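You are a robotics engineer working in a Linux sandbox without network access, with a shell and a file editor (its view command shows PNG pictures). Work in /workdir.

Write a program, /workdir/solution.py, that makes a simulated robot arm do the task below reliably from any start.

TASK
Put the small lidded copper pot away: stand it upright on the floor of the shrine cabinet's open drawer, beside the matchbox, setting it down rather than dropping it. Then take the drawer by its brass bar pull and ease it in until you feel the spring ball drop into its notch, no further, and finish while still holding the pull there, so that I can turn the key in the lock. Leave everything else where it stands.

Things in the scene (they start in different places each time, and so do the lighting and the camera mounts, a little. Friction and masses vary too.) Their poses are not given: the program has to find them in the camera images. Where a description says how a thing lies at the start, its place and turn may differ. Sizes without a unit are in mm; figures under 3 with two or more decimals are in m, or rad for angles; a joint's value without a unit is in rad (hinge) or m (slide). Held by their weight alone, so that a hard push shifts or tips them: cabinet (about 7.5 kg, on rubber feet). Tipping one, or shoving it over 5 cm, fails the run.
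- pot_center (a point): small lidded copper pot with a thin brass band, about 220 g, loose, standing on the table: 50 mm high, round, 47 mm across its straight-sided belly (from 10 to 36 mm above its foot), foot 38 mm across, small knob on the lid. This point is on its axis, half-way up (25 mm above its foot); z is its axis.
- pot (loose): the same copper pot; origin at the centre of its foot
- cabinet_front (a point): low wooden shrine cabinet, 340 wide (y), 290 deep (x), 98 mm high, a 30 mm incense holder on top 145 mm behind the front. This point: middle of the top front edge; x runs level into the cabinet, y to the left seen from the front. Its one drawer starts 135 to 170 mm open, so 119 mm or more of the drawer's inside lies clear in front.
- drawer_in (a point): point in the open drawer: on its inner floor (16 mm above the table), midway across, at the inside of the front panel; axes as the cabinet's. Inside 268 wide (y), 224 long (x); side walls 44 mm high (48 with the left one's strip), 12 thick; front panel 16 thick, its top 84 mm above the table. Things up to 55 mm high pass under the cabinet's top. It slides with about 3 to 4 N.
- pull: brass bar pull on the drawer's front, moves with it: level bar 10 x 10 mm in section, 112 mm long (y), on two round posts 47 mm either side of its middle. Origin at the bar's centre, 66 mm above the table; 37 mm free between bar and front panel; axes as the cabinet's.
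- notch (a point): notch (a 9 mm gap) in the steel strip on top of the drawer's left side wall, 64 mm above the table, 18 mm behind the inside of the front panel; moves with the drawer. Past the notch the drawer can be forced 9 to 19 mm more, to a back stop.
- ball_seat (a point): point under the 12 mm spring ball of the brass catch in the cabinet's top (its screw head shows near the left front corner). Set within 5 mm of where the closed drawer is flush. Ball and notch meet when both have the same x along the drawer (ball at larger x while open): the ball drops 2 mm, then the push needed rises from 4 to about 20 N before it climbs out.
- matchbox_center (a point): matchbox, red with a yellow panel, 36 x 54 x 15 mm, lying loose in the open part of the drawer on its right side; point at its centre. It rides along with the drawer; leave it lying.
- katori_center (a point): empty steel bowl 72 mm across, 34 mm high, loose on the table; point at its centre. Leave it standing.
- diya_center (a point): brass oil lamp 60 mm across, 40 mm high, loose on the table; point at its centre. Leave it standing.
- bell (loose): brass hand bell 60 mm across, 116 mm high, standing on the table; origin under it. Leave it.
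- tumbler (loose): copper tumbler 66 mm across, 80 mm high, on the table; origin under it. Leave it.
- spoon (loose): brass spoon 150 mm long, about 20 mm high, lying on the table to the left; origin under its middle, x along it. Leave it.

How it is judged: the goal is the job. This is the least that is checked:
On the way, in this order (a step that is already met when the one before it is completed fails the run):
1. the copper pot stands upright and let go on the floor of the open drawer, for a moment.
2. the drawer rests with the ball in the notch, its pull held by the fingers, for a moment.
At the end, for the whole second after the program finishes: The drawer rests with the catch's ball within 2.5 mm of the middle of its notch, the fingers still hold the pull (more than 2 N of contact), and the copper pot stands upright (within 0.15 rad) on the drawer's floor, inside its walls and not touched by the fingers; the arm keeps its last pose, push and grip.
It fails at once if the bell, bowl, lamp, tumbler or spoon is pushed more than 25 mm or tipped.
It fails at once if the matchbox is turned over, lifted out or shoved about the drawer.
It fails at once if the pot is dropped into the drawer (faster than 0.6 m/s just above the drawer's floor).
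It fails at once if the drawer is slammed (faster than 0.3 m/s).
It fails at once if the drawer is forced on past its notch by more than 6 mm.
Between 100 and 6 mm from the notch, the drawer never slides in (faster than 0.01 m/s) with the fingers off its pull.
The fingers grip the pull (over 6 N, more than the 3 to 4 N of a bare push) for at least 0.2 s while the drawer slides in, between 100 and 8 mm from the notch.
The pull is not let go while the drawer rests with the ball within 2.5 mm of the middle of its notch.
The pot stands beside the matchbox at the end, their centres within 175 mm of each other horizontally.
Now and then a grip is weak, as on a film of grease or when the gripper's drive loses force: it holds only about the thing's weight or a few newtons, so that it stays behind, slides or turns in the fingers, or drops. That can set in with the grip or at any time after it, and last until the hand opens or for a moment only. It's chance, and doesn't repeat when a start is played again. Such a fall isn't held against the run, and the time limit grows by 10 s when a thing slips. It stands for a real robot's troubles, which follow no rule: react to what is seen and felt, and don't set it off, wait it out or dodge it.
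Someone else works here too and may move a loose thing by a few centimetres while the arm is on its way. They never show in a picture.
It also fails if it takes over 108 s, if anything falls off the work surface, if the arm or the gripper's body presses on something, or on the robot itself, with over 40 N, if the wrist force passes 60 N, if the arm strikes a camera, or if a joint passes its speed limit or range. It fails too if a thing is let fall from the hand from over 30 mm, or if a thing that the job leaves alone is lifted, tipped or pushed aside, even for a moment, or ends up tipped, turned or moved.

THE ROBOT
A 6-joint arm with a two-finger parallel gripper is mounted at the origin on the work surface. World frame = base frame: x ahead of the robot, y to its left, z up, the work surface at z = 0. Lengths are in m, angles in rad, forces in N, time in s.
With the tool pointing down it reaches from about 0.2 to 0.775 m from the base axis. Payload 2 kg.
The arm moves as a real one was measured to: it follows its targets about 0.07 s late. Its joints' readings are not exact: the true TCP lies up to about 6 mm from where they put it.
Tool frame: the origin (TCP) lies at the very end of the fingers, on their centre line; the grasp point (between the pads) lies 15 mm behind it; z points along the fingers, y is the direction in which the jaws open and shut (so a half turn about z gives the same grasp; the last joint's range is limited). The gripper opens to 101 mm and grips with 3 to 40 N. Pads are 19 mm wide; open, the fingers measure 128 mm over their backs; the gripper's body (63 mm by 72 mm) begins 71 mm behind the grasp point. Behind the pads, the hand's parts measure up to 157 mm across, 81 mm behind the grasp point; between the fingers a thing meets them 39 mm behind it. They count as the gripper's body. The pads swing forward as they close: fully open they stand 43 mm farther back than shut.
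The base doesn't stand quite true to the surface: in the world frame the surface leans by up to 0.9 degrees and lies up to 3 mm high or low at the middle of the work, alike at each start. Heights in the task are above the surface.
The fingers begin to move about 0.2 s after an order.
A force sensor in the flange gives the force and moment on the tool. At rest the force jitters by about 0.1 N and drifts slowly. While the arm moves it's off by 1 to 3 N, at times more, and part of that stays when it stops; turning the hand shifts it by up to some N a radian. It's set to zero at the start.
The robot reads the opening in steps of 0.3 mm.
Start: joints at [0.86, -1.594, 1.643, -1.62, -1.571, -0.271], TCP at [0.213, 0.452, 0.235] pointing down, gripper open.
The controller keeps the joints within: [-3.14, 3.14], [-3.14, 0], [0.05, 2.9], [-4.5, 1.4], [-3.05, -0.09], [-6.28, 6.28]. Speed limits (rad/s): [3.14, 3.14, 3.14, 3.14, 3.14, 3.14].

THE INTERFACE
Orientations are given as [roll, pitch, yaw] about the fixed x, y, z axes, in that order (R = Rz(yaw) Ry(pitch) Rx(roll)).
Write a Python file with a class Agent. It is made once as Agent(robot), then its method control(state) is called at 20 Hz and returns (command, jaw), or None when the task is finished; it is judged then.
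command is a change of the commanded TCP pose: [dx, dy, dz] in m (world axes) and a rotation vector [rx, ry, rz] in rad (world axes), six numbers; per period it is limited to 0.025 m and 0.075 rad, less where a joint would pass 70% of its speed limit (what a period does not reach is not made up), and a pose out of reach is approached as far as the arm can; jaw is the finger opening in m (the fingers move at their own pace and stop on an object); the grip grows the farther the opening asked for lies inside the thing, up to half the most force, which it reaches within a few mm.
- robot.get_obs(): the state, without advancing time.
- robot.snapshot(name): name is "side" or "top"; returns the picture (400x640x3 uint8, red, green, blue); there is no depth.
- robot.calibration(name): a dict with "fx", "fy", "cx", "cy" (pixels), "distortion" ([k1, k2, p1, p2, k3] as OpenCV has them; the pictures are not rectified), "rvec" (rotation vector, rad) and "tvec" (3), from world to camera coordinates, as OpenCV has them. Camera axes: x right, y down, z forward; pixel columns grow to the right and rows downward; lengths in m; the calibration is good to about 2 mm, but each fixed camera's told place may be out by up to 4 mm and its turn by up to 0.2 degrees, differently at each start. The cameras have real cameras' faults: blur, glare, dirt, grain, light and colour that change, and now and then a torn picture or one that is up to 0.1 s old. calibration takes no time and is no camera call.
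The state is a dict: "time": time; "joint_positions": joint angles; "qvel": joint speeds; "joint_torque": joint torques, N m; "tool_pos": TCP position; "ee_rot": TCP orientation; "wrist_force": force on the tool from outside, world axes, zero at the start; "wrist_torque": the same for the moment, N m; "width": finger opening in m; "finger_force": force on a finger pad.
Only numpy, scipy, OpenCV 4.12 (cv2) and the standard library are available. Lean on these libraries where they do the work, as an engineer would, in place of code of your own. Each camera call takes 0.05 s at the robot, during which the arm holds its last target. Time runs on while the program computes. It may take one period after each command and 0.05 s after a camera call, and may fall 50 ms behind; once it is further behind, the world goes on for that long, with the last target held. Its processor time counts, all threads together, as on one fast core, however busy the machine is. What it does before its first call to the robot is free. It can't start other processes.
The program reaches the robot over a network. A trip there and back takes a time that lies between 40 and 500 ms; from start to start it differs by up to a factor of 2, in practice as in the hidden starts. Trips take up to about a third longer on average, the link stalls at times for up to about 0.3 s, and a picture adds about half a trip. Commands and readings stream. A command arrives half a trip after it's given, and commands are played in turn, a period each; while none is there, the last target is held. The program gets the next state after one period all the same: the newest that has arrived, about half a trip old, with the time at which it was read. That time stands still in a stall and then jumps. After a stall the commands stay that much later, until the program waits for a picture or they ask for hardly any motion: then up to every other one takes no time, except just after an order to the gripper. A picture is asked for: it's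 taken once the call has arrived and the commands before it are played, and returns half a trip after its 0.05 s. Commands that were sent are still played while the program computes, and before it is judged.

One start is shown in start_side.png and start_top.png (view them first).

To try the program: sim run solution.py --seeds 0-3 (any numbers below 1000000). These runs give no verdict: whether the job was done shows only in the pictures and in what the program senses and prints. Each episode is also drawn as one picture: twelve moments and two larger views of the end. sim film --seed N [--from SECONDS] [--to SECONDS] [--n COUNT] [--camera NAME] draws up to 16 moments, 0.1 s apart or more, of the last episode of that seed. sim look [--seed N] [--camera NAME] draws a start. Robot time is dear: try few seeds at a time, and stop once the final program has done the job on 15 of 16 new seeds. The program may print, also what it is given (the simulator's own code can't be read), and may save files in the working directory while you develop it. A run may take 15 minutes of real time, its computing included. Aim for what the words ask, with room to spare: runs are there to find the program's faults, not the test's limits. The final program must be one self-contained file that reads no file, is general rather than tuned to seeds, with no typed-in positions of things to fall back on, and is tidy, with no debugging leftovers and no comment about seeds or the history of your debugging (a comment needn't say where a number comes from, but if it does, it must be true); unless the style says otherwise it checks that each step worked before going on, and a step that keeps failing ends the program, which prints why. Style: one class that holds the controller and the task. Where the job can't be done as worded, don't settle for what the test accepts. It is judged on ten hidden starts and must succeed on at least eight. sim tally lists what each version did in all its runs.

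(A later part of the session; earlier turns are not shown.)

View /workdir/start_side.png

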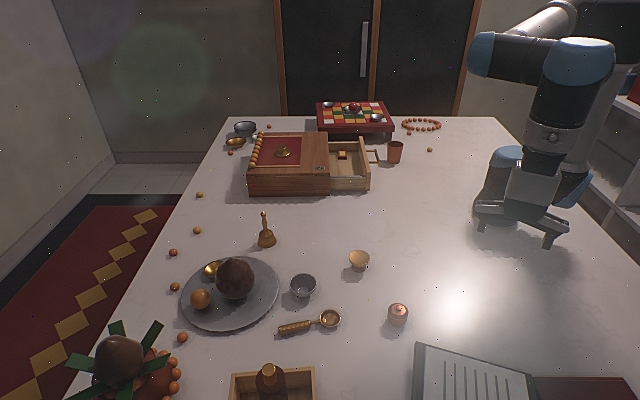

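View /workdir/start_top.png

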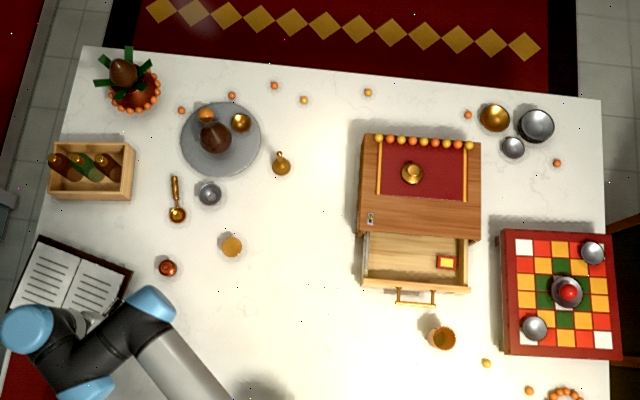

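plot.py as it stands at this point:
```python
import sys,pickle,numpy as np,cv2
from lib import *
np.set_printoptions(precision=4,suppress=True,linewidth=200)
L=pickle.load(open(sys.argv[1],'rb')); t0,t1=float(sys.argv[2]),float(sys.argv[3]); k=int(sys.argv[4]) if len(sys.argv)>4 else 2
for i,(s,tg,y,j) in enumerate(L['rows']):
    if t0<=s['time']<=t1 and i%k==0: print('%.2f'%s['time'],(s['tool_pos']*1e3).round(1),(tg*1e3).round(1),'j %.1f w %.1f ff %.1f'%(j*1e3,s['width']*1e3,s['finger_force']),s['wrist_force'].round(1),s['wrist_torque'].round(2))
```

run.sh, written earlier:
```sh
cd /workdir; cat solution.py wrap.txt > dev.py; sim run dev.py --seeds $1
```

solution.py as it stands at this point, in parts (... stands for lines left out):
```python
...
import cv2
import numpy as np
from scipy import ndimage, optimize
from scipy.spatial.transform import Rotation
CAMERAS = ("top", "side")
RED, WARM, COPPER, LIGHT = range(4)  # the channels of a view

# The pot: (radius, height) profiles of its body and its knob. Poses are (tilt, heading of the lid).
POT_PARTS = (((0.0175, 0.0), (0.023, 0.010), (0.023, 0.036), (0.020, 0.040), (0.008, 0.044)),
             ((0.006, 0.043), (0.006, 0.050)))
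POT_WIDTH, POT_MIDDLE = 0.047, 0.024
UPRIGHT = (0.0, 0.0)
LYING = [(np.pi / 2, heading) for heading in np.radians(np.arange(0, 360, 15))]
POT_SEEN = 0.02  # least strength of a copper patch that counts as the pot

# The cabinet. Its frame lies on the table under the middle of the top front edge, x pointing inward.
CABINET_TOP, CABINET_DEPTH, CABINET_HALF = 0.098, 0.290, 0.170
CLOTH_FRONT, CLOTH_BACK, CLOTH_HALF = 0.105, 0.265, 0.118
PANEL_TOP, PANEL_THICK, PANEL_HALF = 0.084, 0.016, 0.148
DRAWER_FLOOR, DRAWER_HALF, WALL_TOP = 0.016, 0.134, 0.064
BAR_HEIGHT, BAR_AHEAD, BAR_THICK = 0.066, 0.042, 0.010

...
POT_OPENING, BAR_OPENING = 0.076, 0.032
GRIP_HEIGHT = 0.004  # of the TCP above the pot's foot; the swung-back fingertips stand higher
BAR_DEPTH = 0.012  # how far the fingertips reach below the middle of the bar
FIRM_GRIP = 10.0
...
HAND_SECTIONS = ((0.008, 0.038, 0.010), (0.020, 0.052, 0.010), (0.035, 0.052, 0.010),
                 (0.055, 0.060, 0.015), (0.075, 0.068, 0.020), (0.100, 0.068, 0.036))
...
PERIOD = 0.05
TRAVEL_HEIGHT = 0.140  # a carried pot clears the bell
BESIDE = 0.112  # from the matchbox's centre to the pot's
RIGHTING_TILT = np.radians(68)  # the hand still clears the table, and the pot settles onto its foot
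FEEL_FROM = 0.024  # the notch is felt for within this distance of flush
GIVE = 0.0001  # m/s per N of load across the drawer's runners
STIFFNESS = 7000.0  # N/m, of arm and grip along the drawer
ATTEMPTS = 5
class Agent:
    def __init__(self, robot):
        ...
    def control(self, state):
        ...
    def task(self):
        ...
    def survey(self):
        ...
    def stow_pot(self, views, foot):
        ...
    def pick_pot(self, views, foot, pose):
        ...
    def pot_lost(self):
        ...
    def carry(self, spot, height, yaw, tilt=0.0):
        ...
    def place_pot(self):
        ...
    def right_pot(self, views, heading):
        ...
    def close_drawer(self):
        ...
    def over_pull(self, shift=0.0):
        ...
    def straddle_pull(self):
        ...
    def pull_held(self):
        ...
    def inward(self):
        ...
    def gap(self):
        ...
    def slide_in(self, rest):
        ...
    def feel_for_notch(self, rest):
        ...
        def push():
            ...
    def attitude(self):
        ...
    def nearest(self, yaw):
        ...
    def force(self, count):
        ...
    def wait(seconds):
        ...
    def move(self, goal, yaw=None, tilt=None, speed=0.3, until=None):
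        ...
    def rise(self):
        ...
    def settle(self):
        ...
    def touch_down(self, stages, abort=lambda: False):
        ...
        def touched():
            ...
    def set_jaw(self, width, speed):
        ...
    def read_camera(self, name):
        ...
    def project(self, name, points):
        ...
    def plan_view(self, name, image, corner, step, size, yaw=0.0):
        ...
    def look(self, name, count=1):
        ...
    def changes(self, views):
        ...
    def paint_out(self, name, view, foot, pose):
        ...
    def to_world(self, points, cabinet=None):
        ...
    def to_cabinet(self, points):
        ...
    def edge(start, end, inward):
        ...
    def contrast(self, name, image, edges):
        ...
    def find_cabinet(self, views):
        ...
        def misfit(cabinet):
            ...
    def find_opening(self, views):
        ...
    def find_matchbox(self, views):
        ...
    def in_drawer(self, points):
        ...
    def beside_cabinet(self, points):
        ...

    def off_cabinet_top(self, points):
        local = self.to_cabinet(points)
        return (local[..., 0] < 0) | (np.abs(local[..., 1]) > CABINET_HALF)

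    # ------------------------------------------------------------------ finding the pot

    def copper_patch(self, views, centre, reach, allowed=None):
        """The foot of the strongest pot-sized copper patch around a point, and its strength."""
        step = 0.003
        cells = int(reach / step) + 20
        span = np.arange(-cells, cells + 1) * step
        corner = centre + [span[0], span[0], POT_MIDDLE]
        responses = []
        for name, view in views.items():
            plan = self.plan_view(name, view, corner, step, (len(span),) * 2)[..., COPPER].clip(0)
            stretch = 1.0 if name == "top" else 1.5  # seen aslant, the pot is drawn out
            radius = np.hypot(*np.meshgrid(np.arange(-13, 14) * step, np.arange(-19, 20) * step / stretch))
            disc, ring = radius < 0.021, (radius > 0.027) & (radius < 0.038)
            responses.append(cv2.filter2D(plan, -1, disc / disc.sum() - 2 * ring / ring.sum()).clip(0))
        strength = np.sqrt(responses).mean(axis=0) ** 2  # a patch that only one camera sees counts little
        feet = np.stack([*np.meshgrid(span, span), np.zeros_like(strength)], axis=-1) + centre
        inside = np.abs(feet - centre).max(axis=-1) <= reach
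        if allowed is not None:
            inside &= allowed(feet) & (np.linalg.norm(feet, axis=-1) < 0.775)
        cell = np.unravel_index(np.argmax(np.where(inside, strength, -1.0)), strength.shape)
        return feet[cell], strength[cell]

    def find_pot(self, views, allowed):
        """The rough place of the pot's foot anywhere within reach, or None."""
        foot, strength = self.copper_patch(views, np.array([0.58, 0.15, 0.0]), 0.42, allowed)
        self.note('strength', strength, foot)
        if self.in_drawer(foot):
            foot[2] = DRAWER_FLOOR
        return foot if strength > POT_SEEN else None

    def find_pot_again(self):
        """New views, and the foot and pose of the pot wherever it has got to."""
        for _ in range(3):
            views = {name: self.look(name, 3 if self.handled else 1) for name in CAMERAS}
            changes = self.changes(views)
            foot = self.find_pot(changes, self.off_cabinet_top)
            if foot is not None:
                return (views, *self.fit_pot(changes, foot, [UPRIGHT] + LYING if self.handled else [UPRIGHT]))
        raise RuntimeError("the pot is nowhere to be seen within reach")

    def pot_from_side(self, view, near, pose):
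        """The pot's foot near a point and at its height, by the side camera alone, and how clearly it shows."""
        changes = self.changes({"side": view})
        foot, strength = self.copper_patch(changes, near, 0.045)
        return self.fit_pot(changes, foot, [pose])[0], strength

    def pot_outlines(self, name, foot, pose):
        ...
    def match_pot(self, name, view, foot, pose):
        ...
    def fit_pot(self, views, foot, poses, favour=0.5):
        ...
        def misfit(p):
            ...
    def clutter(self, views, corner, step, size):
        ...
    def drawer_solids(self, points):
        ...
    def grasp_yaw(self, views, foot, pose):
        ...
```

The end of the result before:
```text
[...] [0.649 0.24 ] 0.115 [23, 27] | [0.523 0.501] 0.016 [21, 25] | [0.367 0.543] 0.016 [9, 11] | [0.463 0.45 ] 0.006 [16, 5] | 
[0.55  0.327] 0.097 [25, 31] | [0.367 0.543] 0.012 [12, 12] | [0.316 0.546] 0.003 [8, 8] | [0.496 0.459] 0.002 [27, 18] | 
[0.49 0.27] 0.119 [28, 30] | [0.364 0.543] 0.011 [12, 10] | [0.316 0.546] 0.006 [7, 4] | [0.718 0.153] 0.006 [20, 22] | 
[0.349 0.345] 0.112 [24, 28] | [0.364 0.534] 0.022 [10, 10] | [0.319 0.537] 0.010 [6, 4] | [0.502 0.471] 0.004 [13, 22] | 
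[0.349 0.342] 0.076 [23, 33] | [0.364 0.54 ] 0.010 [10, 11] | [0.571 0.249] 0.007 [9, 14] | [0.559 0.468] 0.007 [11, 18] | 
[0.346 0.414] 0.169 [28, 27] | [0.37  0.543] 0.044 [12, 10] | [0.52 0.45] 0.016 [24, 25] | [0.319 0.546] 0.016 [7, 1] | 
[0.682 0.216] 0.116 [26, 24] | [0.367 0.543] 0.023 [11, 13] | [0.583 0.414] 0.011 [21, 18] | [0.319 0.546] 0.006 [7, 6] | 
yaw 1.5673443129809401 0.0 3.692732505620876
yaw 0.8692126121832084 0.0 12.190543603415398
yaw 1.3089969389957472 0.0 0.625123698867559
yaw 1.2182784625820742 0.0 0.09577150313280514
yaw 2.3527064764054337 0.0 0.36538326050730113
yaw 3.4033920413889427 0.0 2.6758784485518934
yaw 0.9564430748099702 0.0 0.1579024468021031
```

```bash
cd /workdir; python3 - <<'E'
s=open('solution.py').read()
def rep(a,b):
    global s
    assert a in s,a
    s=s.replace(a,b)
rep('''    def copper_patch(self, views, centre, reach, allowed=None):
        """The foot of the strongest pot-sized copper patch around a point, and its strength."""''','''    def copper_patches(self, views, centre, reach, allowed=None):
        """The three strongest pot-sized copper patches around a point, as (foot, strength)."""''')
rep('''        cell = np.unravel_index(np.argmax(np.where(inside, strength, -1.0)), strength.shape)
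        return feet[cell], strength[cell]
''','''        strength = np.where(inside, strength, -1.0)
        peaks = inside & (strength == ndimage.maximum_filter(strength, 21))
        feet, strength = feet[peaks], strength[peaks]
        return [(feet[i], strength[i]) for i in np.argsort(-strength)[:3]]
''')
a=s.index("        foot, strength = self.copper_patch(views, np.array([0.58"); b=s.index("    def find_pot_again")
s=s[:a]+'''        best, found = 0.0, None
        for foot, strength in self.copper_patches(views, np.array([0.58, 0.15, 0.0]), 0.42, allowed):
            foot[2] = DRAWER_FLOOR if self.in_drawer(foot) else 0.0
            outline = sum(self.match_pot(name, view, foot, UPRIGHT)[0] for name, view in views.items())
            self.note('strength', strength, foot, outline)
            if strength > POT_SEEN and outline > POT_SHAPED and strength * outline ** 2 > best:
                best, found = strength * outline ** 2, foot
        return found

'''+s[b:]
rep("foot, strength = self.copper_patch(changes, near, 0.045)","foot, strength = self.copper_patches(changes, near, 0.045)[0]")
rep("counts as the pot\n","counts as the pot\nPOT_SHAPED = 28.0  # least match of its outline, summed over both cameras; a clear one gives 55\n")
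open('solution.py','w').write(s)
E
bash run.sh 100-107 | grep -v -e drawn -e ' low ' -e scores | cut -c1-190
```

```text
seed 100: ran (58.06 s, 0.26 s of it while the program computed)
  peaks (forces smoothed over 0.04 s; joint_speed as a share of its limit): {'wrist_N': 18.7, 'joint_speed': 0.45}
  printed:
    /workdir/data/r_223283751.pkl
    0.0 strength 0.14120182 [0.433 0.291 0.   ] 56.91357231140137 | z 0.2350 w 0.1008 ff 0.0
    0.0 strength 0.023879088 [0.364 0.534 0.   ] 20.856968879699707 | z 0.2350 w 0.1008 ff 0.0
    0.0 strength 0.0070552486 [0.313 0.534 0.   ] 9.59863793849945 | z 0.2350 w 0.1008 ff 0.0
    0.0 see [ 0.6263 -0.1485  0.0006 -0.1317] 0.16400000000000003 [-0.0581 -0.0791] (0.0, 0.0) [ 0.4331  0.29   -0.003 ] | z 0.2350 w 0.1008 ff 0.0
    0.0 yaw 2.0036646258927484 0.0 6.470857146767141 | z 0.2350 w 0.1008 ff 0.0
    4.9 again [ 0.4349  0.294  -0.003 ] [ 0.4345  0.293  -0.003 ] 0.12360441 0.11689723 | z 0.1664 w 0.0759 ff 0.0
    14.2 closed | z 0.0043 w 0.0459 ff 18.4
    24.5 touch True | z 0.0223 w 0.0459 ff 20.7
    29.2 placed [ 0.5572 -0.1061  0.016 ] [ 0.5601 -0.1025  0.016 ] 0.07111584 (0.0, 0.0) | z 0.1400 w 0.0319 ff 0.0
    38.6 grip | z 0.0542 w 0.0089 ff 17.2
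    44.7 creep 0.023904667108769047 | z 0.0561 w 0.0089 ff 17.1
    50.8 drop 0.006254667108765599 | z 0.0563 w 0.0089 ff 17.3
    54.2 stop 0.0027546671087624736 6.652984567990009 | z 0.0563 w 0.0089 ff 18.8
    56.4 end 0.0038383346354504133 1.9293203667757892 | z 0.0563 w 0.0089 ff 18.3
    Done: the pot is in the drawer, the ball is in its notch and the pull is held.
seed 101: ran (73.2 s, 0.42 s of it while the program computed)
  peaks (forces smoothed over 0.04 s; joint_speed as a share of its limit): {'wrist_N': 11.9, 'joint_speed': 0.29}
  printed:
    /workdir/data/r_223283795.pkl
    0.0 strength 0.1197816 [0.391 0.243 0.   ] 51.91878700256348 | z 0.2350 w 0.1008 ff 0.0
    0.0 strength 0.012561487 [0.367 0.54  0.   ] 21.69224739074707 | z 0.2350 w 0.1008 ff 0.0
    0.0 strength 0.007984611 [0.316 0.537 0.   ] 12.504498481750488 | z 0.2350 w 0.1008 ff 0.0
    0.0 see [ 0.6852 -0.1781  0.0001  0.0249] 0.14800000000000002 [-0.0582 -0.0999] (0.0, 0.0) [0.3895 0.2404 0.0001] | z 0.2350 w 0.1008 ff 0.0
    0.0 yaw 1.2182424626318458 0.0 0.16125003192043436 | z 0.2350 w 0.1008 ff 0.0
    4.7 again [0.3901 0.2404 0.0001] [0.3901 0.2404 0.0001] 0.11210998 0.110698976 | z 0.1648 w 0.0759 ff 0.0
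    14.1 closed | z 0.0040 w 0.0459 ff 6.5
    15.7 s: the grip on the pot is not firm; looking again
    18.2 strength 0.13061942 [0.394 0.243 0.   ] 56.46661186218262 | z 0.2114 w 0.0759 ff 0.0
    18.2 strength 0.0043311096 [0.298 0.543 0.   ] 7.6934323608875275 | z 0.2114 w 0.0759 ff 0.0
    18.2 strength 0.0010452587 [0.445 0.393 0.   ] 10.97959440946579 | z 0.2114 w 0.0759 ff 0.0
    18.2 see [ 0.6852 -0.1781  0.0001  0.0249] 0.14800000000000002 [-0.0582 -0.0999] (0.0, 0.0) [ 0.3914  0.2397 -0.0002] | z 0.2114 w 0.0759 ff 0.0
    18.2 yaw 1.2182424626318458 0.0 0.1413348605157592 | z 0.2114 w 0.0759 ff 0.0
    22.9 again [ 0.3918  0.2397 -0.0002] [ 0.3918  0.2397 -0.0002] 0.11168691 0.10819486 | z 0.1577 w 0.0759 ff 0.0
    32.1 closed | z 0.0042 w 0.0456 ff 18.8
    42.0 touch True | z 0.0234 w 0.0456 ff 20.4
    46.7 placed [ 0.6189 -0.1676  0.016 ] [ 0.6185 -0.1712  0.016 ] 0.08385274 (0.0, 0.0) | z 0.1400 w 0.0319 ff 0.0
    55.8 grip | z 0.0542 w 0.0089 ff 17.3
    61.4 creep 0.02395484137061476 | z 0.0559 w 0.0089 ff 17.0
    66.0 drop 0.010404841370614544 | z 0.0561 w 0.0089 ff 17.2
    69.5 stop 0.006954841370617006 5.689959023998537 | z 0.0561 w 0.0089 ff 18.7
    71.5 end 0.007875029177101978 2.1957038461379805 | z 0.0561 w 0.0089 ff 18.4
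    Done: the pot is in the drawer, the ball is in its notch and the pull is held.
seed 102: ran (62.56 s, 0.23 s of it while the program computed)
  peaks (forces smoothed over 0.04 s; joint_speed as a share of its limit): {'wrist_N': 19.16, 'joint_speed': 0.45}; upsets: ['pot was moved 26 mm at 5.0 s']
  printed:
    /workdir/data/r_223283937.pkl
    0.0 strength 0.09261384 [0.592 0.3   0.   ] 55.969865798950195 | z 0.2350 w 0.1008 ff 0.0
    0.0 strength 0.021934882 [0.367 0.54  0.   ] 22.974609375 | z 0.2350 w 0.1008 ff 0.0
    0.0 strength 0.009026756 [0.325 0.546 0.   ] 13.790855407714844 | z 0.2350 w 0.1008 ff 0.0
    0.0 see [ 0.6181 -0.0935 -0.0025 -0.0614] 0.16300000000000003 [-0.062  -0.0976] (0.0, 0.0) [0.5927 0.2989 0.0034] | z 0.2350 w 0.1008 ff 0.0
    0.0 yaw 2.0036646259921844 0.0 0.29238000541660486 | z 0.2350 w 0.1008 ff 0.0
    5.3 again [0.5916 0.2951 0.0034] [0.5676 0.3029 0.0034] 0.07796833 0.077383354 | z 0.1604 w 0.0759 ff 0.0
    5.3 s: the pot has moved; looking again
    7.7 strength 0.09788105 [0.568 0.309 0.   ] 53.84078025817871 | z 0.2104 w 0.0759 ff 0.0
    7.7 strength 0.010025705 [0.286 0.549 0.   ] 11.638198435306549 | z 0.2104 w 0.0759 ff 0.0
    7.7 strength 0.0011612251 [ 0.409 -0.237  0.   ] 2.8135350942611694 | z 0.2104 w 0.0759 ff 0.0
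    7.7 see [ 0.6181 -0.0935 -0.0025 -0.0614] 0.16300000000000003 [-0.062  -0.0976] (0.0, 0.0) [0.5684 0.3071 0.0034] | z 0.2104 w 0.0759 ff 0.0
    7.7 yaw 1.567332312993602 0.0 0.7584111228062789 | z 0.2104 w 0.0759 ff 0.0
    10.8 again [0.5678 0.3032 0.0034] [0.5676 0.3032 0.0034] 0.07916588 0.07593846 | z 0.1613 w 0.0759 ff 0.0
    20.3 closed | z 0.0042 w 0.0456 ff 20.0
    31.1 touch True | z 0.0204 w 0.0456 ff 21.0
    35.8 placed [ 0.5457 -0.0746  0.016 ] [ 0.5538 -0.0801  0.016 ] 0.07728158 (0.0, 0.0) | z 0.1400 w 0.0319 ff 0.0
    45.3 grip | z 0.0541 w 0.0089 ff 17.4
    51.3 creep 0.023954841370614703 | z 0.0560 w 0.0089 ff 17.1
    55.2 drop 0.012854841370613282 | z 0.0562 w 0.0089 ff 17.4
    58.9 stop 0.0092548413706154 5.48515576509486 | z 0.0562 w 0.0089 ff 19.1
    60.9 end 0.010157818731319136 1.7364109391852414 | z 0.0562 w 0.0089 ff 18.7
    Done: the pot is in the drawer, the ball is in its notch and the pull is held.
seed 103: ran (68.33 s, 0.28 s of it while the program computed)
  peaks (forces smoothed over 0.04 s; joint_speed as a share of its limit): {'wrist_N': 14.88, 'joint_speed': 0.27}; upsets: ['pot was moved 18 mm at 5.4 s']
  printed:
    /workdir/data/r_223283741.pkl
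    0.0 strength 0.13851252 [0.595 0.219 0.   ] 50.50816535949707 | z 0.2350 w 0.1008 ff 0.0
    0.0 strength 0.017874736 [0.364 0.54  0.   ] 17.063640117645264 | z 0.2350 w 0.1008 ff 0.0
    0.0 strength 0.016054824 [0.397 0.228 0.   ] 25.09455108642578 | z 0.2350 w 0.1008 ff 0.0
    0.0 see [ 0.6417 -0.1895  0.0085  0.0987] 0.15900000000000003 [-0.0664 -0.0824] (0.0, 0.0) [0.5943 0.2185 0.0016] | z 0.2350 w 0.1008 ff 0.0
    0.0 yaw -0.003464013813956557 0.0 0.6484053916459723 | z 0.2350 w 0.1008 ff 0.0
    5.6 again [0.5929 0.2165 0.0016] [0.5929 0.1984 0.0016] 0.14677645 0.13066913 | z 0.1647 w 0.0759 ff 0.0
    5.6 s: the pot has moved; looking again
    8.3 strength 0.14713997 [0.595 0.201 0.   ] 53.640180587768555 | z 0.2128 w 0.0759 ff 0.0
    8.3 strength 0.0025548649 [0.271 0.564 0.   ] 7.26528525352478 | z 0.2128 w 0.0759 ff 0.0
    8.3 strength 0.0020427422 [0.571 0.462 0.   ] 9.277883052825928 | z 0.2128 w 0.0759 ff 0.0
    8.3 see [ 0.6417 -0.1895  0.0085  0.0987] 0.15900000000000003 [-0.0664 -0.0824] (0.0, 0.0) [0.5943 0.2003 0.0019] | z 0.2128 w 0.0759 ff 0.0
    8.3 yaw -0.003464013813956557 0.0 0.5926740323859139 | z 0.2128 w 0.0759 ff 0.0
    11.8 again [0.5928 0.1982 0.0019] [0.5928 0.1982 0.0019] 0.14675449 0.13376531 | z 0.1560 w 0.0759 ff 0.0
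    21.4 closed | z 0.0042 w 0.0456 ff 20.0
    32.1 touch True | z 0.0202 w 0.0456 ff 20.8
    36.8 placed [ 0.5676 -0.1671  0.016 ] [ 0.5668 -0.1606  0.016 ] 0.11114436 (0.0, 0.0) | z 0.1400 w 0.0319 ff 0.0
    46.3 grip | z 0.0542 w 0.0089 ff 17.3
    52.4 creep 0.023856447688293973 | z 0.0561 w 0.0089 ff 17.1
    60.7 drop -0.00044355231170255943 | z 0.0564 w 0.0089 ff 17.2
    64.5 stop -0.004243552311699178 6.332180352020208 | z 0.0564 w 0.0089 ff 18.8
    66.6 end -0.003178235314497291 2.1783442452476103 | z 0.0564 w 0.0089 ff 18.4
    Done: the pot is in the drawer, the ball is in its notch and the pull is held.
seed 104: ran (58.58 s, 0.18 s of it while the program computed)
  peaks (forces smoothed over 0.04 s; joint_speed as a share of its limit): {'wrist_N': 14.41, 'joint_speed': 0.46}
  printed:
    /workdir/data/r_223382133.pkl
    0.0 strength 0.17209804 [0.448 0.36  0.   ] 52.285091400146484 | z 0.2350 w 0.1008 ff 0.0
    0.0 strength 0.051683854 [0.361 0.54  0.   ] 22.665966033935547 | z 0.2350 w 0.1008 ff 0.0
    0.0 strength 0.021505576 [0.514 0.438 0.   ] 40.30029106140137 | z 0.2350 w 0.1008 ff 0.0
    0.0 see [ 0.6162 -0.0494  0.0086 -0.1137] 0.14500000000000002 [-0.0539 -0.0966] (0.0, 0.0) [0.4475 0.3581 0.0002] | z 0.2350 w 0.1008 ff 0.0
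    0.0 yaw 1.480113850538448 0.0 0.9949201723112999 | z 0.2350 w 0.1008 ff 0.0
    4.3 again [0.4483 0.3573 0.0002] [0.4483 0.3573 0.0002] 0.059806213 0.06009964 | z 0.1595 w 0.0759 ff 0.0
    13.3 closed | z 0.0043 w 0.0456 ff 19.1
    23.4 touch True | z 0.0223 w 0.0456 ff 20.5
    28.1 placed [ 0.5539 -0.0268  0.016 ] [ 0.5563 -0.027   0.016 ] 0.11456883 (0.0, 0.0) | z 0.1400 w 0.0319 ff 0.0
    37.3 grip | z 0.0543 w 0.0089 ff 17.5
    42.7 creep 0.023954841370614856 | z 0.0560 w 0.0089 ff 17.3
    51.1 drop -0.0004951586293875029 | z 0.0563 w 0.0089 ff 17.2
    55.0 stop -0.004345158629390687 5.302798555161313 | z 0.0563 w 0.0089 ff 18.9
    57.0 end -0.0034688549355339424 1.9710586221323094 | z 0.0563 w 0.0089 ff 18.5
    Done: the pot is in the drawer, the ball is in its notch and the pull is held.
seed 105: ran (63.33 s, 0.29 s of it while the program computed)
  peaks (forces smoothed over 0.04 s; joint_speed as a share of its limit): {'wrist_N': 12.12, 'joint_speed': 0.29}; upsets: ['pot was moved 29 mm at 4.0 s']
  printed:
    /workdir/data/r_223383855.pkl
    0.0 strength 0.06291075 [0.409 0.324 0.   ] 55.37584114074707 | z 0.2350 w 0.1008 ff 0.0
    0.0 strength 0.013203694 [0.37  0.543 0.   ] 21.69745445251465 | z 0.2350 w 0.1008 ff 0.0
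    0.0 strength 0.0054320926 [0.502 0.465 0.   ] 45.226369857788086 | z 0.2350 w 0.1008 ff 0.0
    0.0 see [ 0.6568 -0.0899  0.0109 -0.0155] 0.14500000000000002 [-0.0492 -0.0888] (0.0, 0.0) [0.4129 0.3242 0.0026] | z 0.2350 w 0.1008 ff 0.0
    0.0 yaw -0.0034520138097031694 0.0 0.32366171220318757 | z 0.2350 w 0.1008 ff 0.0
    4.4 again [0.4089 0.3225 0.0026] [0.4314 0.3413 0.0026] 0.082897104 0.1121712 | z 0.1497 w 0.0759 ff 0.0
    4.4 s: the pot has moved; looking again
    6.0 strength 0.061519757 [0.433 0.342 0.   ] 55.81861877441406 | z 0.2078 w 0.0759 ff 0.0
    6.0 strength 0.005176306 [0.379 0.309 0.   ] 7.453007221221924 | z 0.2078 w 0.0759 ff 0.0
    6.0 strength 0.0050839726 [0.289 0.555 0.   ] 11.815662503242493 | z 0.2078 w 0.0759 ff 0.0
    6.0 see [ 0.6568 -0.0899  0.0109 -0.0155] 0.14500000000000002 [-0.0492 -0.0888] (0.0, 0.0) [0.4351 0.3428 0.0026] | z 0.2078 w 0.0759 ff 0.0
    6.0 yaw -0.0034520138097031694 0.0 0.22728174222516198 | z 0.2078 w 0.0759 ff 0.0
    8.4 again [0.4311 0.3404 0.0026] [0.4314 0.341  0.0026] 0.075571515 0.11385935 | z 0.1548 w 0.0759 ff 0.0
    17.4 closed | z 0.0043 w 0.0459 ff 19.0
    27.4 touch True | z 0.0229 w 0.0459 ff 20.7
    32.2 placed [ 0.5927 -0.0657  0.016 ] [ 0.5875 -0.0658  0.016 ] 0.047605317 (0.0, 0.0) | z 0.1400 w 0.0319 ff 0.0
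    41.2 grip | z 0.0542 w 0.0093 ff 17.5
    46.8 creep 0.023954841370614814 | z 0.0558 w 0.0093 ff 17.2
    55.8 drop -0.002595158629376322 | z 0.0561 w 0.0093 ff 17.2
    59.7 stop -0.006495158629375018 6.449132360940745 | z 0.0561 w 0.0089 ff 18.7
    61.7 end -0.005538298134025441 1.9624870614469148 | z 0.0561 w 0.0089 ff 18.3
    Done: the pot is in the drawer, the ball is in its notch and the pull is held.
seed 106: ran (61.75 s, 0.19 s of it while the program computed)
  peaks (forces smoothed over 0.04 s; joint_speed as a share of its limit): {'wrist_N': 15.28, 'joint_speed': 0.28}
  printed:
    /workdir/data/r_223392355.pkl
    0.0 strength 0.18854879 [0.586 0.273 0.   ] 58.62052917480469 | z 0.2350 w 0.1008 ff 0.0
    0.0 strength 0.07472244 [0.745 0.207 0.   ] 45.22771453857422 | z 0.2350 w 0.1008 ff 0.0
    0.0 strength 0.048582744 [0.523 0.477 0.   ] 39.89958190917969 | z 0.2350 w 0.1008 ff 0.0
    0.0 see [ 0.6147 -0.1261  0.006  -0.0135] 0.16000000000000003 [-0.0623 -0.0885] (0.0, 0.0) [ 0.5869  0.2747 -0.0011] | z 0.2350 w 0.1008 ff 0.0
    0.0 yaw 1.3928113877650434 0.0 0.2530683142440342 | z 0.2350 w 0.1008 ff 0.0
    5.1 again [ 0.5877  0.2758 -0.0011] [ 0.5877  0.2758 -0.0011] 0.11994242 0.12298871 | z 0.1653 w 0.0759 ff 0.0
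    14.4 closed | z 0.0042 w 0.0456 ff 19.9
    25.2 touch True | z 0.0202 w 0.0456 ff 20.5
    29.9 placed [ 0.543  -0.1016  0.016 ] [ 0.5481 -0.1016  0.016 ] 0.10325148 (0.0, 0.0) | z 0.1400 w 0.0319 ff 0.0
    39.3 grip | z 0.0541 w 0.0089 ff 17.3
    45.3 creep 0.02395484137061473 | z 0.0560 w 0.0089 ff 17.0
    54.4 drop -0.002745158629379088 | z 0.0563 w 0.0089 ff 17.2
    58.1 stop -0.006345158629378268 6.024415328356847 | z 0.0563 w 0.0089 ff 18.8
    60.0 end -0.005351156772180052 1.6036432281689423 | z 0.0563 w 0.0089 ff 18.3
    Done: the pot is in the drawer, the ball is in its notch and the pull is held.
seed 107: ran (60.47 s, 0.21 s of it while the program computed)
  peaks (forces smoothed over 0.04 s; joint_speed as a share of its limit): {'wrist_N': 16.81, 'joint_speed': 0.27}
  printed:
    /workdir/data/r_223401079.pkl
    0.0 strength 0.124147244 [0.562 0.327 0.   ] 60.049020767211914 | z 0.2350 w 0.1008 ff 0.0
    0.0 strength 0.024974557 [0.367 0.537 0.   ] 23.434768676757812 | z 0.2350 w 0.1008 ff 0.0
    0.0 strength 0.004134019 [0.262 0.549 0.   ] 10.662034511566162 | z 0.2350 w 0.1008 ff 0.0
    0.0 see [ 0.6058 -0.1731  0.0008  0.0604] 0.15200000000000002 [-0.0661 -0.0793] (0.0, 0.0) [ 0.5609  0.3282 -0.0029] | z 0.2350 w 0.1008 ff 0.0
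    0.0 yaw 0.607377224411105 0.0 0.22516179207690706 | z 0.2350 w 0.1008 ff 0.0
    5.4 again [ 0.5596  0.3321 -0.0029] [ 0.5595  0.3317 -0.0029] 0.13614453 0.13446744 | z 0.1591 w 0.0759 ff 0.0
    14.7 closed | z 0.0044 w 0.0459 ff 19.9
    25.7 touch True | z 0.0207 w 0.0459 ff 20.6
    30.4 placed [ 0.5359 -0.1446  0.016 ] [ 0.5363 -0.1412  0.016 ] 0.0943182 (0.0, 0.0) | z 0.1400 w 0.0319 ff 0.0
    40.0 grip | z 0.0542 w 0.0089 ff 17.3
    45.7 creep 0.02390466710876906 | z 0.0559 w 0.0089 ff 17.1
    53.0 drop 0.002354667108772232 | z 0.0562 w 0.0089 ff 17.2
    56.8 stop -0.0013953328912245239 6.124424849220218 | z 0.0562 w 0.0089 ff 18.9
    58.8 end -0.0004744286478568921 2.519235783635469 | z 0.0562 w 0.0089 ff 18.5
    Done: the pot is in the drawer, the ball is in its notch and the pull is held.
8 run
```

```bash
cd /workdir; python3 plot.py data/r_223283795.pkl 12.3 15.2 2
```

```text
12.38 [389.5 240.4   4. ] [389.5 240.4   4. ] j 59.1 w 75.9 ff 0.0 [-1.1  0.1  0.3] [ 0.02 -0.04  0.04]
12.50 [389.5 240.4   4. ] [389.5 240.4   4. ] j 54.3 w 75.9 ff 0.0 [-1.1  0.2  0.4] [ 0.02 -0.03  0.06]
12.61 [389.5 240.4   4. ] [389.5 240.4   4. ] j 49.5 w 75.9 ff 0.0 [-1.1  0.4  0.3] [ 0.01 -0.03  0.05]
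12.70 [389.5 240.4   4. ] [389.5 240.4   4. ] j 44.6 w 71.5 ff 0.0 [-1.1  0.1  0.4] [ 0.03 -0.04  0.03]
12.80 [389.5 240.4   4. ] [389.5 240.4   4. ] j 39.8 w 66.7 ff 0.0 [-1.   0.4  0. ] [ 0.02 -0.02  0.04]
12.91 [389.5 240.4   4. ] [389.5 240.4   4. ] j 35.0 w 61.9 ff 0.0 [-1.   0.4  0.4] [ 0.03 -0.03  0.04]
12.98 [389.5 240.4   4. ] [389.5 240.4   4. ] j 35.0 w 58.7 ff 0.0 [-1.2  0.4  0.2] [ 0.01 -0.04  0.06]
13.10 [389.5 240.4   4. ] [389.5 240.4   4. ] j 35.0 w 52.6 ff 0.0 [-1.4  0.4 -0. ] [ 0.01 -0.03  0.06]
13.20 [389.4 240.4   4. ] [389.5 240.4   4. ] j 35.0 w 47.9 ff 0.0 [-0.7  0.4  0.2] [-0.02 -0.07  0.05]
13.28 [389.8 240.5   4.3] [389.5 240.4   4. ] j 35.0 w 45.6 ff 18.5 [-2.2  0.5  4.6] [-0.08  0.29  0.06]
13.38 [389.7 240.5   4.2] [389.5 240.4   4. ] j 35.0 w 45.6 ff 18.4 [-1.7  0.6  4.2] [-0.07  0.11  0.05]
13.50 [389.6 240.4   4.1] [389.5 240.4   4. ] j 35.0 w 45.9 ff 7.7 [-0.7  0.5  0.6] [ 0.04 -0.18  0.06]
13.60 [389.5 240.4   4. ] [389.5 240.4   4. ] j 35.0 w 45.9 ff 6.5 [-0.7  0.7  0.8] [ 0.06 -0.14  0.06]
13.65 [389.6 240.4   4. ] [389.5 240.4   4. ] j 35.0 w 45.9 ff 6.5 [-0.6  0.9  0.7] [ 0.05 -0.16  0.04]
13.80 [389.6 240.4   4.1] [389.5 240.4   4. ] j 35.0 w 45.9 ff 6.5 [-0.6  0.8  0.8] [ 0.05 -0.16  0.04]
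13.91 [389.6 240.4   4. ] [389.5 240.4   4. ] j 35.0 w 45.9 ff 6.5 [-0.8  0.7  0.9] [ 0.06 -0.16  0.05]
14.01 [389.6 240.4   4. ] [389.5 240.4   4. ] j 35.0 w 45.9 ff 6.5 [-0.7  0.8  0.7] [ 0.05 -0.15  0.05]
14.09 [389.6 240.4   4.1] [389.5 240.4   4. ] j 42.5 w 45.9 ff 6.5 [-0.6  0.8  0.7] [ 0.06 -0.17  0.06]
14.20 [389.6 240.4   4.1] [389.5 240.4   4. ] j 49.9 w 45.9 ff 6.5 [-0.7  0.7  0.7] [ 0.06 -0.16  0.05]
14.31 [389.6 240.4   4.1] [389.5 240.4   4. ] j 57.4 w 45.9 ff 6.5 [-0.7  0.8  0.7] [ 0.05 -0.16  0.05]
14.35 [389.6 240.4   4.1] [389.5 240.4   4. ] j 64.8 w 45.9 ff 6.5 [-0.7  0.9  0.7] [ 0.05 -0.14  0.06]
14.48 [389.6 240.4   4. ] [389.5 240.4   4. ] j 72.3 w 45.9 ff 6.5 [-0.9  0.9  0.7] [ 0.06 -0.17  0.05]
14.57 [389.6 240.4   4. ] [389.5 240.4   4. ] j 76.0 w 45.9 ff 6.5 [-0.8  0.9  0.6] [ 0.05 -0.18  0.06]
14.70 [389.6 240.4   4.1] [389.5 240.4   4. ] j 76.0 w 46.3 ff 3.1 [-1.3  0.3 -1.7] [ 0.01 -0.03  0.04]
14.76 [389.5 240.4   4. ] [389.5 240.4   4. ] j 76.0 w 49.1 ff 0.0 [-1.1  0.3  0.6] [ 0.01 -0.03  0.06]
14.90 [389.5 240.4   4. ] [389.5 240.4   4. ] j 76.0 w 59.3 ff 0.0 [-1.   0.4  0.8] [ 0.02 -0.02  0.06]
15.01 [389.5 240.4   4. ] [389.5 240.4   4. ] j 76.0 w 67.6 ff 0.0 [-0.9  0.3  1. ] [ 0.02 -0.01  0.05]
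15.07 [389.5 240.4   4. ] [389.5 240.4   4. ] j 76.0 w 72.1 ff 0.0 [-0.9  0.3  0.8] [ 0.01 -0.03  0.06]
15.20 [389.5 240.4   4. ] [389.5 240.4   4. ] j 76.0 w 75.9 ff 0.0 [-0.9  0.2  0.7] [ 0.03 -0.03  0.03]
```

```bash
cd /workdir; cat > weak.txt <<'E'

_B2=Agent
class Agent(_B2):
    on=False; used=False
    def control(s,st):
        r=super().control(st)
        N=[a[0] for i,a in s.log['notes']]
        if r and 'grip' in N and not s.used and (s.gap()<MODE if MODE else 'drop' in N):
            s.on=s.used=True; print('WEAK',st['time'])
        if s.on and s.jaw>.012: s.on=False
        return (r[0],0.0094) if r and s.on else r
E
i=108; for m in 0.08 0.019 0; do (cat solution.py wrap.txt weak.txt; echo "MODE=$m") > devw$i.py; sim run devw$i.py --seeds $i > w$i.txt & i=$((i+1)); done; wait; cat w10[89].txt w110.txt | grep -v -e drawn -e ' low ' -e scores -e strength -e ' see ' -e ' yaw '| cut -c1-190
```

```text
seed 108: ran (69.93 s, 0.23 s of it while the program computed)
  peaks (forces smoothed over 0.04 s; joint_speed as a share of its limit): {'wrist_N': 17.33, 'joint_speed': 0.28}; upsets: ['pot was moved 27 mm at 5.0 s']
  printed:
    /workdir/data/r_223534235.pkl
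    5.3 again [ 0.507   0.2877 -0.0023] [ 0.492   0.2657 -0.0023] 0.1287116 0.1285566 | z 0.1600 w 0.0759 ff 0.0
    5.3 s: the pot has moved; looking again
    10.4 again [ 0.4918  0.2659 -0.0022] [ 0.4918  0.2659 -0.0022] 0.12922306 0.12843683 | z 0.1633 w 0.0759 ff 0.0
    19.8 closed | z 0.0043 w 0.0459 ff 19.0
    30.3 touch True | z 0.0217 w 0.0459 ff 20.6
    35.1 placed [ 0.5656 -0.1344  0.016 ] [ 0.5677 -0.1254  0.016 ] 0.08310033 (0.0, 0.0) | z 0.1400 w 0.0319 ff 0.0
    44.6 grip | z 0.0542 w 0.0089 ff 17.3
    WEAK 46.9417
    48.4 s: the grip on the pull is weak; gripping again
    51.8 grip | z 0.0554 w 0.0089 ff 17.6
    54.5 creep 0.02398090592222312 | z 0.0559 w 0.0089 ff 17.2
    62.6 drop 0.00023090592221777784 | z 0.0562 w 0.0089 ff 17.3
    66.2 stop -0.003319094077785606 6.009863330349101 | z 0.0562 w 0.0089 ff 19.0
    68.2 end -0.0023448990836556563 2.0067736816303796 | z 0.0562 w 0.0089 ff 18.6
    Done: the pot is in the drawer, the ball is in its notch and the pull is held.
1 run
seed 109: ran (63.88 s, 0.18 s of it while the program computed)
  peaks (forces smoothed over 0.04 s; joint_speed as a share of its limit): {'wrist_N': 13.7, 'joint_speed': 0.28}
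  printed:
    /workdir/data/r_223534385.pkl
    4.9 again [ 0.5852  0.2914 -0.0031] [ 0.5852  0.2912 -0.0031] 0.13031411 0.1250178 | z 0.1500 w 0.0759 ff 0.0
    14.2 closed | z 0.0043 w 0.0459 ff 20.0
    24.9 touch True | z 0.0203 w 0.0459 ff 20.3
    29.7 placed [ 0.5334 -0.1438  0.016 ] [ 0.5344 -0.136   0.016 ] 0.07690772 (0.0, 0.0) | z 0.1400 w 0.0319 ff 0.0
    38.8 grip | z 0.0541 w 0.0089 ff 17.4
    44.9 creep 0.023904667108769116 | z 0.0560 w 0.0089 ff 17.1
    WEAK 46.4667
    47.8 s: the grip on the pull is weak; gripping again
    51.2 grip | z 0.0562 w 0.0089 ff 17.5
    51.4 creep 0.017304667108770044 | z 0.0562 w 0.0089 ff 17.5
    56.6 drop 0.0020546671087720014 | z 0.0564 w 0.0089 ff 17.3
    60.2 stop -0.0015453328912301487 5.807926012503336 | z 0.0564 w 0.0089 ff 18.7
    62.3 end -0.0006214307372899783 1.799606618462045 | z 0.0564 w 0.0089 ff 18.3
    Done: the pot is in the drawer, the ball is in its notch and the pull is held.
1 run
seed 110: ran (53.63 s, 0.23 s of it while the program computed)
  peaks (forces smoothed over 0.04 s; joint_speed as a share of its limit): {'wrist_N': 12.83, 'joint_speed': 0.46}
  printed:
    /workdir/data/r_223534002.pkl
    5.0 again [0.5925 0.3587 0.0024] [0.5925 0.3579 0.0024] 0.094656795 0.099203594 | z 0.1544 w 0.0759 ff 0.0
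    14.1 closed | z 0.0043 w 0.0456 ff 20.2
    23.3 touch True | z 0.0262 w 0.0453 ff 26.8
    28.0 placed [ 0.6064 -0.1272  0.016 ] [ 0.6141 -0.1446  0.016 ] 0.09661673 (0.0, 0.0) | z 0.1401 w 0.0319 ff 0.0
    37.5 grip | z 0.0542 w 0.0089 ff 17.2
    43.1 creep 0.02395484137061476 | z 0.0560 w 0.0089 ff 17.0
    46.0 drop 0.015854841370613847 | z 0.0561 w 0.0089 ff 17.3
    WEAK 46.0333
    49.9 stop 0.01200484137061341 7.441814819391903 | z 0.0560 w 0.0096 ff 7.9
    51.9 end 0.013103595887742306 2.2044567031395434 | z 0.0560 w 0.0096 ff 7.3
    Done: the pot is in the drawer, the ball is in its notch and the pull is held.
1 run
```

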